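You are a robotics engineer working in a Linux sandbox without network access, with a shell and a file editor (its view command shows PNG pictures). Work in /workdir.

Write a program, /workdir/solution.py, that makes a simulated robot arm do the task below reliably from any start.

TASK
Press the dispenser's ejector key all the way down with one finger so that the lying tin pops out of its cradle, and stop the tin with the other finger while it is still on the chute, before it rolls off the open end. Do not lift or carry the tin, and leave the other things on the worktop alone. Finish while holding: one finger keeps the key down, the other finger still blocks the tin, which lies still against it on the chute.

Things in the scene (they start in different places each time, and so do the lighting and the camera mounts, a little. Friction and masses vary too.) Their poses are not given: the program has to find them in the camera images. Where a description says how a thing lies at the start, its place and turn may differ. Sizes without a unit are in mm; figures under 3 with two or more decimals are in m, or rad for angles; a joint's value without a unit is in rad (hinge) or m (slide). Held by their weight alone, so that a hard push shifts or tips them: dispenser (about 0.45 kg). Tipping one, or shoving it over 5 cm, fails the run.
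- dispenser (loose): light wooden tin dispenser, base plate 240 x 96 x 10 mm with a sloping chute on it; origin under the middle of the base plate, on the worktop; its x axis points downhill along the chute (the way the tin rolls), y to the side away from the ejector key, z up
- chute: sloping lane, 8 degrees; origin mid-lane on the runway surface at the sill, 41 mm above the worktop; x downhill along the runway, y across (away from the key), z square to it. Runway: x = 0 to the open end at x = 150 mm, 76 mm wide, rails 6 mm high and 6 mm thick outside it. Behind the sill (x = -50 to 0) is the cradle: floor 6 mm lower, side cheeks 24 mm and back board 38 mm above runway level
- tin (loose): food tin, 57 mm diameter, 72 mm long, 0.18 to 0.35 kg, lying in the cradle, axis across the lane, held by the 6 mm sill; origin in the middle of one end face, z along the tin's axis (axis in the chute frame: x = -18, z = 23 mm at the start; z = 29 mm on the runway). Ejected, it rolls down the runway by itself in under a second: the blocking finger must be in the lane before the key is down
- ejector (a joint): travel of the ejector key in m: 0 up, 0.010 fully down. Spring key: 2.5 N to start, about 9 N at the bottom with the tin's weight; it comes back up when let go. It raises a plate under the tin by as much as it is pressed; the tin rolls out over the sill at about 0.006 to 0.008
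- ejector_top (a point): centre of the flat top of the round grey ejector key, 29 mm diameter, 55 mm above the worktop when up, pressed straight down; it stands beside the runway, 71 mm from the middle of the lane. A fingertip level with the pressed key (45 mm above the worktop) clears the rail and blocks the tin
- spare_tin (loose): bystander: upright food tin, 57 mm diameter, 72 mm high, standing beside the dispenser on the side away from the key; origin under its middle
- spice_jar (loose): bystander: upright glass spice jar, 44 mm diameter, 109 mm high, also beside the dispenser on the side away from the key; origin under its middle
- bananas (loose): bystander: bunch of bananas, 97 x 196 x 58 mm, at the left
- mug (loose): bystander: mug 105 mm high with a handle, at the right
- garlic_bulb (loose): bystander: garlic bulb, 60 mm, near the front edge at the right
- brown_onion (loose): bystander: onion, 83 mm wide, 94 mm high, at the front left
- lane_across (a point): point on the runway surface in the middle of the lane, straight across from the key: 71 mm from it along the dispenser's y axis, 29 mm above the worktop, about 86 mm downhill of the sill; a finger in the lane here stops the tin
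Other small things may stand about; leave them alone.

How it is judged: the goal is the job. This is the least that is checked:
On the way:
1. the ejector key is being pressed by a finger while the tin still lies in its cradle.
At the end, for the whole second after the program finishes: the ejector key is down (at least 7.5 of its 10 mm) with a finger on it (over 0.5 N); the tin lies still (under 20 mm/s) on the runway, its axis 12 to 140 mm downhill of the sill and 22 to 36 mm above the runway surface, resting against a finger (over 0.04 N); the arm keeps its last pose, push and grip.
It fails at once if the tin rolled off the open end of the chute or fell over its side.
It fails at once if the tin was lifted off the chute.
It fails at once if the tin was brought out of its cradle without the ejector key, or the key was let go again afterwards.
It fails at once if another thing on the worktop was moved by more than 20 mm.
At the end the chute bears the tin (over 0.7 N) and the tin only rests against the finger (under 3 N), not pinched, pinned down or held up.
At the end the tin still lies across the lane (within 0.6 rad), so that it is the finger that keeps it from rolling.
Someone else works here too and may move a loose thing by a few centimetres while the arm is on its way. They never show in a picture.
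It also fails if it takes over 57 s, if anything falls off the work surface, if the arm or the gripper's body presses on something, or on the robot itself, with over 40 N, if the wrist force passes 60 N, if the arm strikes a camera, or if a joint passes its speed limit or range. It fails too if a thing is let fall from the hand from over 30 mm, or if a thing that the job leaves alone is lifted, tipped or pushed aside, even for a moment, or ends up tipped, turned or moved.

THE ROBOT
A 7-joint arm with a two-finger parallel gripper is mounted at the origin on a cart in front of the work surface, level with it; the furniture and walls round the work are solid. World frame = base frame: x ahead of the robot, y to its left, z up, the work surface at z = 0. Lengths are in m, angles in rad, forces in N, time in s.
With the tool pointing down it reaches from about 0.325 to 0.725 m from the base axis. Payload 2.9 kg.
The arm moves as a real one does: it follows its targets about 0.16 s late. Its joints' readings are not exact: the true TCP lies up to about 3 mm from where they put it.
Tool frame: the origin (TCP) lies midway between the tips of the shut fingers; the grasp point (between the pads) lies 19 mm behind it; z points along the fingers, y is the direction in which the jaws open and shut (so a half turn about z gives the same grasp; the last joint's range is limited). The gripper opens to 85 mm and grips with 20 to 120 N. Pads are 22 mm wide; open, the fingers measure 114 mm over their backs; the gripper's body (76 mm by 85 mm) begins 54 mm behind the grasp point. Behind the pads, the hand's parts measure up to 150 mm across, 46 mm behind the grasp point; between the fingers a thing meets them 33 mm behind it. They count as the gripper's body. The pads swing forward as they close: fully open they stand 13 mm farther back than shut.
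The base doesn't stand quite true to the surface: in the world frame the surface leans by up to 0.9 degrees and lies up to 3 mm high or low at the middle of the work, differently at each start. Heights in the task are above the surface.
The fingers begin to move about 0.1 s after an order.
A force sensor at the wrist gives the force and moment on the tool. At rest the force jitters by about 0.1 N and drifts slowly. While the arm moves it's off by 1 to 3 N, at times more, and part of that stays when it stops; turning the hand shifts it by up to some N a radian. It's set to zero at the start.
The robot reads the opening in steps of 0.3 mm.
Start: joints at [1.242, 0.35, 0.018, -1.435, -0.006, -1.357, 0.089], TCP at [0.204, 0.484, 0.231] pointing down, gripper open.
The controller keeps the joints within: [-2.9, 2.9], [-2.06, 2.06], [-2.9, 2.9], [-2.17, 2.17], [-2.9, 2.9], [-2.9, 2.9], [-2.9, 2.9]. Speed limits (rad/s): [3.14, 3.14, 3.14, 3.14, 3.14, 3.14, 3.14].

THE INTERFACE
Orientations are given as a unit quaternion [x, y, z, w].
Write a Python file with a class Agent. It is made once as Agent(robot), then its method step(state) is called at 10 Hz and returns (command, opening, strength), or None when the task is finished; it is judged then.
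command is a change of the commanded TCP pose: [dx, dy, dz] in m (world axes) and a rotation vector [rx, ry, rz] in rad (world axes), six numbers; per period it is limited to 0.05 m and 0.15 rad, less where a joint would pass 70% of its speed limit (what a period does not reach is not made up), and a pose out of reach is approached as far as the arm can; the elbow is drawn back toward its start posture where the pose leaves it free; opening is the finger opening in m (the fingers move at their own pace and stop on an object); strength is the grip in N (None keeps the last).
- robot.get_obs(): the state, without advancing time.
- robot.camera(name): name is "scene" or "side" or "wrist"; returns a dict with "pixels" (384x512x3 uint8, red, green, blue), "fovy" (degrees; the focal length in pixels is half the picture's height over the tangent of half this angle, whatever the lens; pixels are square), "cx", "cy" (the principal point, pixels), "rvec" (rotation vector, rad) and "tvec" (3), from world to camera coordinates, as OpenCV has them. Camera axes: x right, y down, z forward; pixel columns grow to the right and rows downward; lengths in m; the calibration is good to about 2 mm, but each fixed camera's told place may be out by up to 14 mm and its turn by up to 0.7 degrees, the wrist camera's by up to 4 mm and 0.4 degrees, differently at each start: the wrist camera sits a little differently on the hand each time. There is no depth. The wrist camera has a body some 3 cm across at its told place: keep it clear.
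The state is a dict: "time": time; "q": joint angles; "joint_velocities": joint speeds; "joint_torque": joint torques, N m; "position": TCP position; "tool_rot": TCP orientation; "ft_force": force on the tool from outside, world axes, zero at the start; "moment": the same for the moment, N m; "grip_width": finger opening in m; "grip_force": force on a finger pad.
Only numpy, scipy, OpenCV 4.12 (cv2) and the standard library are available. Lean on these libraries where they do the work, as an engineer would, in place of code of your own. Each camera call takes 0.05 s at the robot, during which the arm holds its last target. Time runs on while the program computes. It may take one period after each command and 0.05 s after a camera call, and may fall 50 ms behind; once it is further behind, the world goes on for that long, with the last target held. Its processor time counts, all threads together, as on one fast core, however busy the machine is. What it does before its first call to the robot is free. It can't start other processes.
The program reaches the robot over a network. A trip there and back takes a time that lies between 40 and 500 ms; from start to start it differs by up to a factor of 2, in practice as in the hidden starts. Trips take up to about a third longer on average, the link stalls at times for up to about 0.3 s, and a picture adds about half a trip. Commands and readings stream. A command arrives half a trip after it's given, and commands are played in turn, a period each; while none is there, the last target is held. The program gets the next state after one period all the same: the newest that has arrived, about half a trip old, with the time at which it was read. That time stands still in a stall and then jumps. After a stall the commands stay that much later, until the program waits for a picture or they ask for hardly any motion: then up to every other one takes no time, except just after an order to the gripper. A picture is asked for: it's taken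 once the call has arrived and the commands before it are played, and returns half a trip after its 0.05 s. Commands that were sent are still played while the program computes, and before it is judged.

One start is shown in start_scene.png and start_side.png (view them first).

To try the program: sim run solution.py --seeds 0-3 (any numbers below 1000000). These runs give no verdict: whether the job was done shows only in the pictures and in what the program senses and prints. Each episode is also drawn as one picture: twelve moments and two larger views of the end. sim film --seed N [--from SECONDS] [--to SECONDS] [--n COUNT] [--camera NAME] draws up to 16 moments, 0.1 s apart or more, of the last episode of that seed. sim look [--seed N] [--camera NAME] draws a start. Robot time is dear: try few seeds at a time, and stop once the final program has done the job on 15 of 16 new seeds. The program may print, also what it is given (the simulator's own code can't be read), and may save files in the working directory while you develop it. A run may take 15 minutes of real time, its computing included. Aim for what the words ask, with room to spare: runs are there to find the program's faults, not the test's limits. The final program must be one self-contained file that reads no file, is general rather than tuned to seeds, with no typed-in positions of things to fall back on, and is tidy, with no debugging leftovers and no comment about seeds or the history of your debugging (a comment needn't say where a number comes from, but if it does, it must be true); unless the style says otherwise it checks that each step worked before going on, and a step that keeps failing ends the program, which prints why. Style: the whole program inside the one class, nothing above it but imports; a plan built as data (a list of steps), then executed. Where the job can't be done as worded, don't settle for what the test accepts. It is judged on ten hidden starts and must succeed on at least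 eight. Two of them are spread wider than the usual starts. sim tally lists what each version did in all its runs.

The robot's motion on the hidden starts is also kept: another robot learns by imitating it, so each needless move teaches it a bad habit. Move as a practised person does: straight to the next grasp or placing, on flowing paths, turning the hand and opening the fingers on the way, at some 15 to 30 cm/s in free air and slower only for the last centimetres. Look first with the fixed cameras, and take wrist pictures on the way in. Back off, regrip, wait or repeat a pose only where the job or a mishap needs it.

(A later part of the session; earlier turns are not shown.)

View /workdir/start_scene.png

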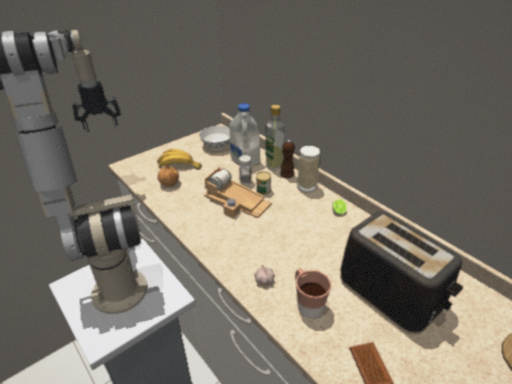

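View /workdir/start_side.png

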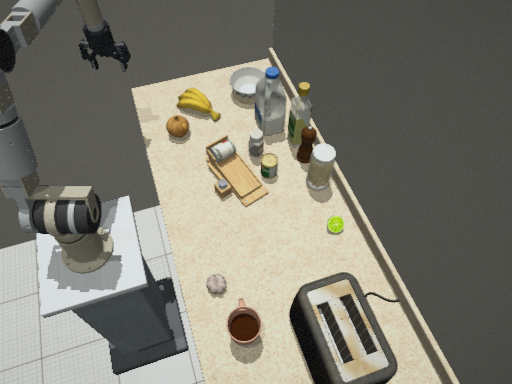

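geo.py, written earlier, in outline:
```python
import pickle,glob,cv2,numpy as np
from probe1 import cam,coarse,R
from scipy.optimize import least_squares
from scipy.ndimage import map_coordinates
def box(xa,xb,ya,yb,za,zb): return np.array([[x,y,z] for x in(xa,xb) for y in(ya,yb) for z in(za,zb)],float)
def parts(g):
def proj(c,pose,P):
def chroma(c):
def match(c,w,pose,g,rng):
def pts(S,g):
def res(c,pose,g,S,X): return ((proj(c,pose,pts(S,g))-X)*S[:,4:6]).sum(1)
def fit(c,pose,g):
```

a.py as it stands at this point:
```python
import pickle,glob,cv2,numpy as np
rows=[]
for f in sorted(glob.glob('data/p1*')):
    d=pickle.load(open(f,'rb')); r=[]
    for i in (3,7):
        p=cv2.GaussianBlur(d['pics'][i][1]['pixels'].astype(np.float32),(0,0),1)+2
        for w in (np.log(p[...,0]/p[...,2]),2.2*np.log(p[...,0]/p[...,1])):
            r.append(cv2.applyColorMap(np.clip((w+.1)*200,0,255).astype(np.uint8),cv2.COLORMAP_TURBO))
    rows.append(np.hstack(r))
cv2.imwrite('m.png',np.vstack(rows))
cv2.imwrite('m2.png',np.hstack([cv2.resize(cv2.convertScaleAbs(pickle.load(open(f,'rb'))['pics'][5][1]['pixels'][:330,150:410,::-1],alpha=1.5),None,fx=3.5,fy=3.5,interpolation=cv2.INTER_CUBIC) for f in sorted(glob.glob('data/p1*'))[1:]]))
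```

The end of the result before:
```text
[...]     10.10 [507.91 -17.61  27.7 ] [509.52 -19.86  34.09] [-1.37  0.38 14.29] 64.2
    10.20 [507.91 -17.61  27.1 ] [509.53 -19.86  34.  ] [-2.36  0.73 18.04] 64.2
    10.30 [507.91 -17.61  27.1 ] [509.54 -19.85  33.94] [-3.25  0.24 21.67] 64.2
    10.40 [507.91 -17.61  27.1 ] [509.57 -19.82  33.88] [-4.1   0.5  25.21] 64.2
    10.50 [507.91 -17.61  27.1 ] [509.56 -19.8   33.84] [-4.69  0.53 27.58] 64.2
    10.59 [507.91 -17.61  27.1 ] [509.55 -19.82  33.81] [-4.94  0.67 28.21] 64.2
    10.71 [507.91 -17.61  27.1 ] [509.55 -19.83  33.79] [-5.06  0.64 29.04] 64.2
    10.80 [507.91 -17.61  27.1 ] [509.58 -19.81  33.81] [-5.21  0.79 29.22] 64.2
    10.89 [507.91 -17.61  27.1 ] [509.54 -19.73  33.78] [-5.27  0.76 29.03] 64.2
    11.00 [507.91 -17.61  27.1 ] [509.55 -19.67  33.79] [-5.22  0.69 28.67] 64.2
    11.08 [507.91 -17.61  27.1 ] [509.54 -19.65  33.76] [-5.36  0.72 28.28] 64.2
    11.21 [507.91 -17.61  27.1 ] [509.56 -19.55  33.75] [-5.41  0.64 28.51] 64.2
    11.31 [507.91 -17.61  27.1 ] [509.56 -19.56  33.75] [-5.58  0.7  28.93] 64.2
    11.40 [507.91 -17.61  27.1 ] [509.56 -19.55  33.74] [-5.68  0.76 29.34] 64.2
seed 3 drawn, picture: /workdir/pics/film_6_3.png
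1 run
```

```bash
cd /workdir; cat > a.py <<'E'
import pickle,glob,cv2,numpy as np
d=pickle.load(open(sorted(glob.glob('data/p2*'))[-1],'rb'))
from geo import chroma
ims=[d['pics'][i][1]['pixels'][...,::-1] for i in (2,3,4)]+[cv2.resize(d['pics'][5][1]['pixels'][110:230,170:330,::-1],(512,384),interpolation=cv2.INTER_CUBIC)]
ch=[cv2.applyColorMap(np.clip((chroma(d['pics'][i][1])+.1)*200,0,255).astype(np.uint8),cv2.COLORMAP_TURBO) for i in (3,4)]
cv2.imwrite('m.png',np.vstack([np.hstack(ims[:3]),np.hstack(ims[3:]+ch)]))
E
python3 a.py
```

View /workdir/m.png

View /workdir/pics/film_6_3.png

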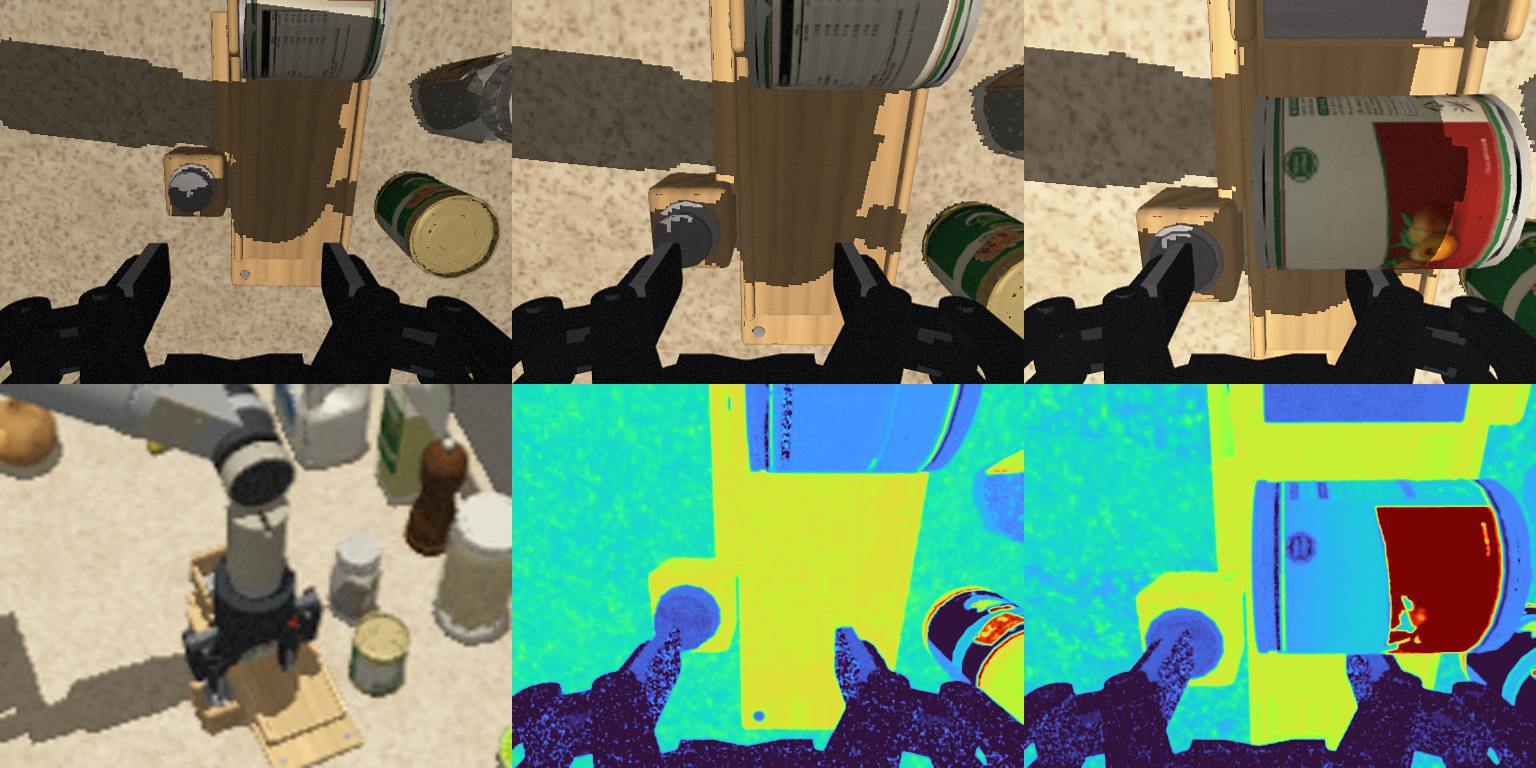

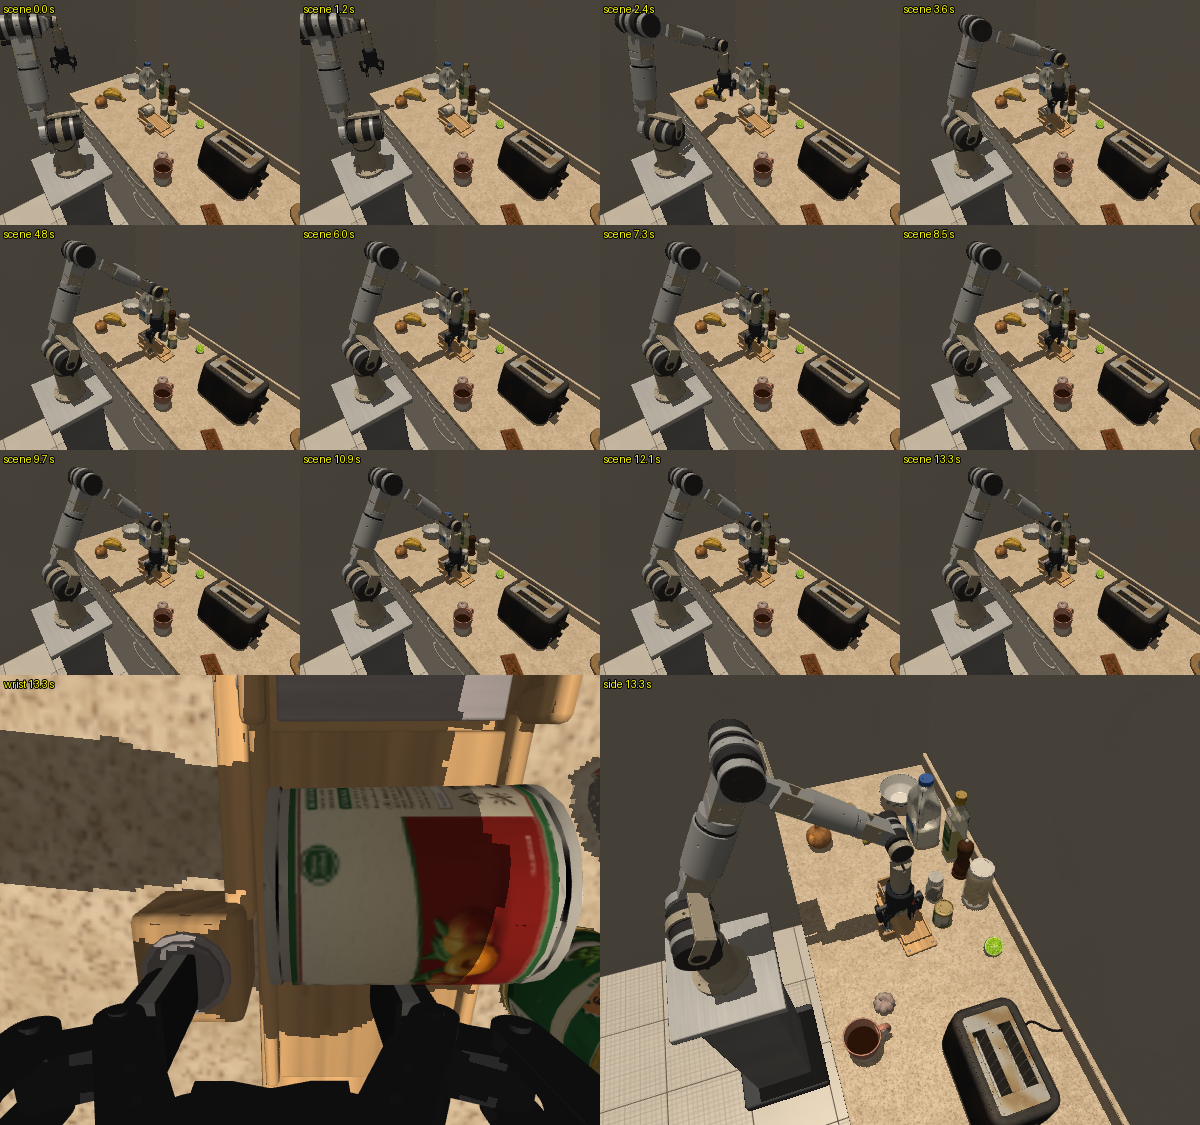

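```bash
cd /workdir; cat > solution.py <<'E'
import cv2
import numpy as np
from scipy.ndimage import map_coordinates
from scipy.optimize import least_squares
from scipy.spatial.transform import Rotation


class Agent:
    """Presses the dispenser's key with one finger while the other blocks the lane.

    The hand points down, its jaws across the lane and its camera on the uphill side.
    The dispenser is found by fitting a solid model to the pictures' warmth,
    log(red / blue), which tells wood, worktop and metal apart and ignores shadows.
    A dispenser pose is (x, y, z, yaw). Units are m, rad, N and s unless marked.
    """

    PERIOD = 0.1
    TRIES = 3

    # Dispenser
    KEY_TOP = np.array([0.0267, -0.071, 0.055])
    KEY_TRAVEL = 0.010
    SILL_MM = np.array([-56.0, 0.0, 41.0])
    SLOPE = np.radians(8)
    CRADLE_MM = (-19.0, 23.0)       # the tin's axis, (x, z) in the chute frame
    BLOCKED_MM = (40.0, 29.0)       # the same when it rests against the finger

    # Hand
    OPENING = 0.064                 # puts the middles of the fingertips 71 mm apart
    GRIP = 40.0
    TIP_SETBACK = 0.007             # fingertips behind the TCP at this opening
    LOOK_HEIGHT = 0.068             # fingertips over the key, higher than the tin and the jar
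    OVERVIEW_HEIGHT = 0.17
    TRAVEL_SPEED = 0.28
    NEAR_SPEED = 0.14
    TURN_SPEED = 1.0

    # Pressing
    SLOW_HEIGHT = 0.007             # the slow stroke starts this far over the key
    PRESS_SPEED = 0.015
    SEAT_SPEED = 0.003
    MISS_DEPTH = 0.017              # this far under the expected key top, the key was missed
    TOUCH_FORCE = 2.2
    SEAT_FORCE = 10.5               # more than the spring and the tin can push back
    BUMP_FORCE = 12.0

    # Vision
    WOOD, METAL = 1.0, -1.0         # warmth of the model's parts; the worktop is 0
    WORKSPACE = np.array([0.525, 0.0, 0.0, 0.0])    # middle of the arm's reach
    MIN_MATCH = 0.55
    MIN_EDGE_SHARE = 0.6

    def __init__(self, robot):
        self.robot = robot
        self.state = None
        self.fresh = True           # False while the link repeats an old state
        self.target = None          # where the commands so far will bring the TCP
        self.pose = None
        self.wood_warmth = None
        self.parts = self.build_model()
        self.plan = [
            {"name": "find the dispenser", "do": self.survey, "recover": []},
            {"name": "move over the key", "do": self.approach, "recover": []},
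            {"name": "sight the key", "do": self.sight, "recover": [self.overview, self.approach]},
            {"name": "press the key", "do": self.press, "recover": [self.withdraw, self.sight]},
            {"name": "see the tin at rest", "do": self.confirm, "recover": []},
        ]
        self.commands = self.execute()

    # ------------------------------------------------------------------ execution

    def step(self, state):
        self.fresh = self.state is None or state["time"] > self.state["time"]
        self.state = state
        command = next(self.commands, None)
        return None if command is None else (command, self.OPENING, self.GRIP)

    def execute(self):
        """Runs the plan. An action yields its commands, if any, and raises if it fails."""
        for step in self.plan:
            actions = [step["do"]]
            for _ in range(self.TRIES):
                try:
                    for action in actions:
                        yield from action() or ()
                    break
                except RuntimeError as fault:
                    print(f"{step['name']}: {fault}")
                    actions = step["recover"] + [step["do"]]
            else:
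                print(f"Stopped: could not {step['name']} in {self.TRIES} tries.")
                return
        print("Done: the key is held down and the tin rests against the other finger.")

    # ---------------------------------------------------------------------- steps

    def survey(self):
        for camera in ("side", "scene"):
            view = self.look(camera)
            pose, match = self.search(view, self.WORKSPACE, reach=0.25, turn=np.pi)
            if match > self.MIN_MATCH:
                self.pose, _ = self.refine(view, pose, windows=(4, 2), free=[0, 1, 3])
                return
        raise RuntimeError("neither fixed camera shows it")

    def approach(self):
        yield from self.glide(self.LOOK_HEIGHT, self.TRAVEL_SPEED)

    def sight(self):
        """Takes the pose from close by, which also catches a dispenser that has been moved."""
        view = self.look("wrist")
        self.locate(view, reach=0.08, turn=0.45)
        labels = self.paint(self.outlines(view, self.pose), view["warmth"].shape)
        self.wood_warmth = np.median(view["warmth"][(labels == self.WOOD) & view["clear"]])

    def press(self):
        rest = self.state["ft_force"].copy()
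        for command in self.glide(self.SLOW_HEIGHT, self.NEAR_SPEED, self.PRESS_SPEED):
            if np.linalg.norm(self.state["ft_force"] - rest) > self.BUMP_FORCE:
                raise RuntimeError("touched something over the key")
            yield command
        travel = yield from self.stroke(rest[2])
        if travel < 0.75 * self.KEY_TRAVEL:
            # The key must not be let go once the tin is out, so look before giving up.
            yield from self.hold(0.8)
            if not self.tin_is_blocked(self.look("wrist")):
                raise RuntimeError("the finger did not feel the key go down")

    def confirm(self):
        yield from self.hold(0.4)
        before = self.look("wrist")
        yield from self.hold(0.2)
        after = self.look("wrist")
        if not self.tin_is_blocked(after):
            raise RuntimeError("the tin is not at the finger")
        if self.tin_shift(before, after) > 1.5:
            raise RuntimeError("the tin is still moving")

    def overview(self):
        yield from self.glide(self.OVERVIEW_HEIGHT, self.NEAR_SPEED)
        self.locate(self.look("wrist"), reach=0.15, turn=np.pi)

    def withdraw(self):
        yield from self.glide(self.LOOK_HEIGHT, self.NEAR_SPEED)

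    # --------------------------------------------------------------------- motion

    def hand_pose(self, height):
        """TCP pose with one fingertip `height` over the key and the other over mid-lane."""
        local = self.KEY_TOP * [1, 0.5, 1] + [0, 0, height - self.TIP_SETBACK]
        down = Rotation.from_euler("xz", [np.pi, self.pose[3] + np.pi])
        return self.to_world(self.pose, local), down

    def glide(self, height, speed, end_speed=0.0):
        """One smooth arc from rest to hand_pose(height): high first, then straight down."""
        goal, facing = self.hand_pose(height)
        start = self.target = self.state["position"].copy()
        turn = (facing * Rotation.from_quat(self.state["tool_rot"]).inv()).as_rotvec()
        corner = np.r_[goal[:2], start[2]] if goal[2] < start[2] else np.r_[start[:2], goal[2]]
        u = np.linspace(0, 1, 100)[:, None]
        curve = (1 - u) ** 2 * start + 2 * u * (1 - u) * corner + u ** 2 * goal
        along = np.r_[0, np.cumsum(np.linalg.norm(np.diff(curve, axis=0), axis=1))]

        cruise = max(along[-1] / speed, np.linalg.norm(turn) / self.TURN_SPEED, 0.3)
        ramp = min(0.6, cruise)
        count = int(np.ceil((cruise + ramp) / self.PERIOD))
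        t = (np.arange(count) + 0.5) * self.PERIOD
        rise, fall = (np.sin(np.pi / 2 * np.minimum(x / ramp, 1)) ** 2 for x in (t, t[::-1]))
        pace = rise * (fall + (1 - fall) * end_speed / speed)
        for share, done in zip(pace / pace.sum(), np.cumsum(pace) / pace.sum()):
            point = np.array([np.interp(done * along[-1], along, axis) for axis in curve.T])
            yield self.shift(point - self.target, share * turn)

    def stroke(self, rest_force):
        """Pushes down until the key seats. Returns the travel felt, 0 if nothing seated.

        The force arrives late and the arm is stiff, so the stroke is measured from the
        first touch and only its very end is a creep on the force.
        """
        expected = self.hand_pose(0.0)[0][2]
        touch = None
        last = self.state["position"][2]
        while self.target[2] > (expected if touch is None else touch) - self.MISS_DEPTH:
            height, force = self.state["position"][2], self.state["ft_force"][2] - rest_force
            if force < self.TOUCH_FORCE:
                touch = None
            elif touch is None:
                touch = (last + height) / 2
            if force > self.SEAT_FORCE:
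                return touch - height
            last = height
            left = self.target[2] - (expected if touch is None else touch) + self.KEY_TRAVEL
            speed = np.clip(0.6 * left / self.PERIOD, self.SEAT_SPEED, self.PRESS_SPEED)
            yield self.shift([0, 0, -speed * self.PERIOD if self.fresh else 0])
        return 0.0

    def shift(self, move, turn=(0, 0, 0)):
        self.target = self.target + move
        return np.r_[move, turn]

    def hold(self, seconds):
        for _ in range(round(seconds / self.PERIOD)):
            yield np.zeros(6)

    # ---------------------------------------------------------------------- model

    def build_model(self):
        """The dispenser and its tin as convex parts (corners, warmth), in painting order."""
        def box(xs, ys, zs):
            return np.array([[x, y, z] for x in xs for y in ys for z in zs], float)

        kx, ky, kz = 1000 * self.KEY_TOP
        key = np.array([[kx + r * np.cos(a), ky + r * np.sin(a), z]
                        for a in np.radians(range(0, 360, 18))
                        for r, z in ((16.7, 43), (14.5, kz))])
        wood = [
            box((-120, 120), (-48, 48), (0, 10)),                           # base plate
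            box((-88, kx), (-59.5, -48), (5, 22)),                          # lever cover
            self.on_chute(box((-50, 150), (-43, 43), (-10, 5))),            # runway and rails
            self.on_chute(box((-57, 0), (-43, 43), (-10, 23))),             # cradle
            self.on_chute(box((-57, -50), (-43, 43), (-10, 38))),           # back board
            box((kx - 20.4, kx + 20.4), (ky - 20.4, ky + 20.4), (0, 42)),   # key housing
        ]
        metal = [self.tin(*self.CRADLE_MM), key]
        return [(p / 1000, self.WOOD) for p in wood] + [(p / 1000, self.METAL) for p in metal]

    def tin(self, x, z):
        return self.on_chute([[x + 28.5 * np.cos(a), y, z + 28.5 * np.sin(a)]
                              for a in np.radians(range(0, 360, 18)) for y in (-36, 36)])

    def on_chute(self, points_mm):
        return Rotation.from_euler("y", self.SLOPE).apply(points_mm) + self.SILL_MM

    @staticmethod
    def to_world(pose, points):
        return Rotation.from_rotvec([0, 0, pose[3]]).apply(points) + pose[:3]

    def project(self, view, pose, points):
        q = self.to_world(pose, points) @ view["matrix"][:, :3].T + view["matrix"][:, 3]
        return q[:, :2] / q[:, 2:]

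    def outlines(self, view, pose):
        return [(self.project(view, pose, corners), value) for corners, value in self.parts]

    @staticmethod
    def paint(outlines, shape):
        image = np.zeros(shape, np.float32)
        for pixels, value in outlines:
            hull = cv2.convexHull(np.round(16 * pixels).astype(np.int32))
            cv2.fillConvexPoly(image, hull, value, shift=4)
        return image

    # --------------------------------------------------------------------- vision

    def look(self, camera):
        shot = self.robot.camera(camera)
        self.state = self.robot.get_obs()
        focal = shot["pixels"].shape[0] / 2 / np.tan(np.radians(shot["fovy"]) / 2)
        lens = np.array([[focal, 0, shot["cx"]], [0, focal, shot["cy"]], [0, 0, 1]])
        colour = cv2.GaussianBlur(shot["pixels"].astype(np.float32), (0, 0), 1.0) + 2
        clear = np.zeros(colour.shape[:2], bool)
        if camera == "wrist":       # the fingers fill the lower corners
            clear[3:238, 3:-3] = clear[238:345, 188:308] = True
        else:
            clear[3:-3, 3:-3] = True
        return {"matrix": lens @ np.c_[cv2.Rodrigues(shot["rvec"])[0], shot["tvec"]],
                "warmth": np.log(colour[..., 0] / colour[..., 2]),
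                "grey": colour.mean(axis=2),
                "clear": clear}

    def locate(self, view, reach, turn):
        pose, _ = self.search(view, self.pose, reach, turn)
        pose, share = self.refine(view, pose, windows=(14, 7, 3), free=[0, 1, 2, 3])
        if share < self.MIN_EDGE_SHARE or abs(pose[2]) > 0.02:
            raise RuntimeError("the wrist picture does not fit the dispenser")
        self.pose = pose

    def search(self, view, near, reach, turn):
        """Template search on a level plane through the chute. Returns (pose, correlation)."""
        cell, level, half = 0.004, 0.03, 38
        span = round(reach / cell)

        def plane(radius):
            x, y = near[:2] - radius * cell
            return view["matrix"] @ [[cell, 0, x], [0, cell, y], [0, 0, level], [0, 0, 1]]

        size, to_pixels = (2 * (span + half) + 1,) * 2, plane(span + half)
        warmth, clear = (cv2.warpPerspective(image.astype(np.float32), to_pixels, size,
                                             flags=cv2.INTER_LINEAR | cv2.WARP_INVERSE_MAP)
                         for image in (view["warmth"], view["clear"]))
        clear = clear > 0.99
        warmth = np.clip(warmth - np.median(warmth[clear]), -0.3, 0.45) * clear

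        to_cells = np.linalg.inv(plane(half))
        found = []
        for yaw in near[3] + np.arange(-turn, turn + 0.01, 0.11):
            outlines = [(cv2.perspectiveTransform(pixels[None], to_cells)[0], value)
                        for pixels, value in self.outlines(view, np.r_[near[:3], yaw])]
            template = self.paint(outlines, (2 * half + 1,) * 2)
            scores = cv2.matchTemplate(warmth, template, cv2.TM_CCOEFF_NORMED)
            _, score, _, place = cv2.minMaxLoc(scores)
            found.append((np.r_[near[:2] + (np.array(place) - span) * cell, near[2], yaw], score))
        return max(found, key=lambda candidate: candidate[1])

    def refine(self, view, pose, windows, free):
        """Pulls the model's edges onto warmth steps within ever smaller windows (pixels).

        Returns the pose and the share of the visible edge that ends up on a step.
        """
        axes = np.eye(4)[free]
        for window in windows:
            points, normals = self.visible_edges(view, pose)
            if len(points) < 20:
                return pose, 0.0
            offsets = np.arange(-window, window + 0.1, 0.5)
            rays = self.project(view, pose, points)[:, None] + offsets[:, None] * normals[:, None]
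            drop = (self.sample(view["warmth"], rays - normals[:, None])
                    - self.sample(view["warmth"], rays + normals[:, None]))
            steps = rays[np.arange(len(rays)), drop.argmax(axis=1)]
            strong = drop.max(axis=1) > 0.08

            def misses(change):
                pixels = self.project(view, pose + change @ axes, points)
                return ((pixels - steps) * normals).sum(axis=1) * strong

            fit = least_squares(misses, np.zeros(len(free)), loss="cauchy", f_scale=window / 4,
                                x_scale="jac", max_nfev=15)
            pose = pose + fit.x @ axes
        return pose, np.mean(strong & (np.abs(fit.fun) < 1.5))

    def visible_edges(self, view, pose):
        """Model points where the warmth should step, with image normals toward the colder side."""
        outlines = self.outlines(view, pose)
        points, normals, values = [], [], []
        for (corners, value), (pixels, _) in zip(self.parts, outlines):
            hull = cv2.convexHull(pixels.astype(np.float32), returnPoints=False)[:, 0]
            for i, j in zip(hull, np.roll(hull, -1)):
                dx, dy = pixels[j] - pixels[i]
                length = np.hypot(dx, dy)
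                count = max(1, int(length / 5))
                u = (np.arange(count)[:, None] + 0.5) / count
                points.append(corners[i] + u * (corners[j] - corners[i]))
                normals += [[dy / length, -dx / length]] * count
                values += [value] * count
        points, normals = np.vstack(points), np.array(normals)
        pixels = self.project(view, pose, points)
        labels = self.paint(outlines, view["warmth"].shape)
        inside, outside = (self.sample(labels, pixels + d * normals, order=0) for d in (-2, 2))
        keep = (inside == values) & (inside != outside) & self.sample(view["clear"], pixels, order=0)
        return points[keep], (normals * np.sign(inside - outside)[:, None])[keep]

    @staticmethod
    def sample(image, pixels, order=1):
        return map_coordinates(image, [pixels[..., 1], pixels[..., 0]], order=order, mode="nearest")

    def blocked_tin_area(self, view):
        outline = self.project(view, self.pose, self.tin(*self.BLOCKED_MM) / 1000)
        return (self.paint([(outline, 1.0)], view["warmth"].shape) > 0) & view["clear"]

    def tin_is_blocked(self, view):
        """Whether the tin hides the wood just uphill of the finger."""
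        unlike_wood = np.abs(view["warmth"] - self.wood_warmth) > 0.25
        return unlike_wood[self.blocked_tin_area(view)].mean() > 0.8

    def tin_shift(self, before, after):
        """How far the tin's label moved between two pictures, in pixels."""
        x, y, w, h = cv2.boundingRect(self.blocked_tin_area(after).astype(np.uint8))
        crops = [view["grey"][y:y + h, x:x + w].copy() for view in (before, after)]
        shift, _ = cv2.phaseCorrelate(*crops, cv2.createHanningWindow((w, h), cv2.CV_32F))
        return np.hypot(*shift)
E
cat > off.py <<'E'
import pickle,glob,numpy as np,time,sys
from solution import Agent
np.set_printoptions(precision=1,suppress=True,linewidth=150)
class Fake:
    def camera(s,n): return s.c
    def get_obs(s): return None
r=Fake(); a=Agent(r); rng=np.random.default_rng(0)
for f in sorted(glob.glob(sys.argv[1])):
    d=pickle.load(open(f,'rb')); print(f)
    for n,c,st in d['pics']:
        r.c=c; v=a.look(n); t=time.process_time()
        if n!='wrist':
            if st['time']>2: continue
            p,m=a.search(v,a.WORKSPACE,.25,np.pi); q,s=a.refine(v,p,(4,2),[0,1,3]); print(n,p*1e3,round(m,2),q*1e3,round(s,2),round(time.process_time()-t,3)); a.pose=q
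        elif st['position'][2]>.06:
            p,m=a.search(v,a.pose,.08,.45); q,s=a.refine(v,p,(14,7,3),[0,1,2,3]); dt=time.process_time()-t; bad=[]
            for k in range(20):
                g=q+rng.uniform(-1,1,4)*[.045,.045,0,.3]; p2,_=a.search(v,g,.08,.45); q2,s2=a.refine(v,p2,(14,7,3),[0,1,2,3])
                if np.linalg.norm((q2-q)*[1,1,1,.1])>.002: bad.append(round(float(s2),2))
            print(n,round(st['position'][2],3),p*1e3,round(m,2),q*1e3,round(s,2),round(dt,3),bad)
E
python3 off.py 'data/p[12]*'
```

```text
data/p1_1799222032023054452.pkl
scene [  549.     48.      0.  -2151.6] 0.82 [  546.3    43.9     0.  -2158.9] 0.93 0.043
side [  529.     40.      0.  -2151.6] 0.8 [  528.5    38.1     0.  -2148.7] 0.97 0.042
wrist 0.233 [  540.5    34.1     0.  -2158.7] 0.71 [  539.2    34.6     3.9 -2160.5] 0.92 0.02 []
wrist 0.233 [  540.5    34.1     0.  -2158.7] 0.72 [  539.1    34.4     3.3 -2161.4] 0.87 0.022 []
wrist 0.169 [  540.5    34.1     0.  -2158.7] 0.69 [  539.6    33.8     3.7 -2162.6] 0.88 0.023 []
wrist 0.161 [  540.5    34.1     0.  -2158.7] 0.66 [  539.6    33.4     2.9 -2163.3] 0.94 0.025 []
wrist 0.116 [  540.5    34.1     0.  -2158.7] 0.67 [  539.7    32.9     2.8 -2165.3] 0.97 0.022 []
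wrist 0.111 [  540.5    34.1     0.  -2158.7] 0.68 [  539.8    32.9     2.9 -2165.2] 0.95 0.023 []
data/p1_1799222032565426770.pkl
scene [  561.     68.      0.  -1051.6] 0.77 [  560.1    64.4     0.  -1034. ] 0.79 0.047
side [  557.     52.      0.  -1051.6] 0.77 [  554.5    49.5     0.  -1050.2] 0.83 0.044
wrist 0.232 [  554.5    61.5     0.  -1060.2] 0.73 [  552.8    61.1     0.4 -1040.6] 0.92 0.024 []
wrist 0.23 [  554.5    61.5     0.  -1060.2] 0.74 [  552.9    61.      0.2 -1040.7] 0.93 0.024 []
wrist 0.163 [  554.5    61.5     0.  -1060.2] 0.74 [  553.3    60.4    -0.8 -1041.4] 0.91 0.023 []
wrist 0.159 [  554.5    61.5     0.  -1060.2] 0.75 [  553.2    60.4    -0.6 -1041.3] 0.94 0.021 []
wrist 0.113 [  554.5    61.5     0.  -1060.2] 0.71 [  553.1    60.2    -0.7 -1041.5] 0.92 0.023 []
wrist 0.11 [  554.5    61.5     0.  -1060.2] 0.69 [  553.1    60.1    -0.7 -1041.2] 0.91 0.021 []
data/p1_1799222034320727175.pkl
scene [  533.     52.      0.  -2041.6] 0.82 [  530.1    49.9     0.  -2067.1] 0.88 0.043
side [  549.     52.      0.  -2041.6] 0.81 [  547.9    49.2     0.  -2048.5] 0.99 0.041
wrist 0.231 [  535.9    33.2     0.  -2058.5] 0.72 [  536.     34.7    -1.4 -2072.2] 0.81 0.024 []
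wrist 0.23 [  535.9    33.2     0.  -2058.5] 0.74 [  535.9    35.     -1.4 -2071.6] 0.82 0.021 []
wrist 0.164 [  535.9    33.2     0.  -2058.5] 0.7 [  535.9    34.2    -1.8 -2072.5] 0.97 0.022 []
wrist 0.158 [  535.9    33.2     0.  -2058.5] 0.68 [  535.9    34.     -1.8 -2073. ] 0.94 0.021 []
wrist 0.113 [  535.9    29.2     0.  -2058.5] 0.65 [  535.6    33.7    -2.5 -2074.3] 0.88 0.023 [0.29]
wrist 0.109 [  535.9    29.2     0.  -2058.5] 0.63 [  535.5    33.5    -2.2 -2074.9] 0.88 0.022 []
data/p2_1799222136647868805.pkl
scene [  537.      8.      0.  -1491.6] 0.8 [  533.1     5.1     0.  -1490.5] 0.81 0.043
side [  549.      0.      0.  -1491.6] 0.78 [  547.      0.5     0.  -1481.2] 0.85 0.041
wrist 0.129 [  543.     12.5     0.  -1491.2] 0.71 [  542.7    11.4    -1.8 -1481.8] 0.81 0.024 []
wrist 0.062 [  539.     12.5     0.  -1491.2] 0.67 [  542.6    11.     -1.9 -1484.7] 0.77 0.027 []
```

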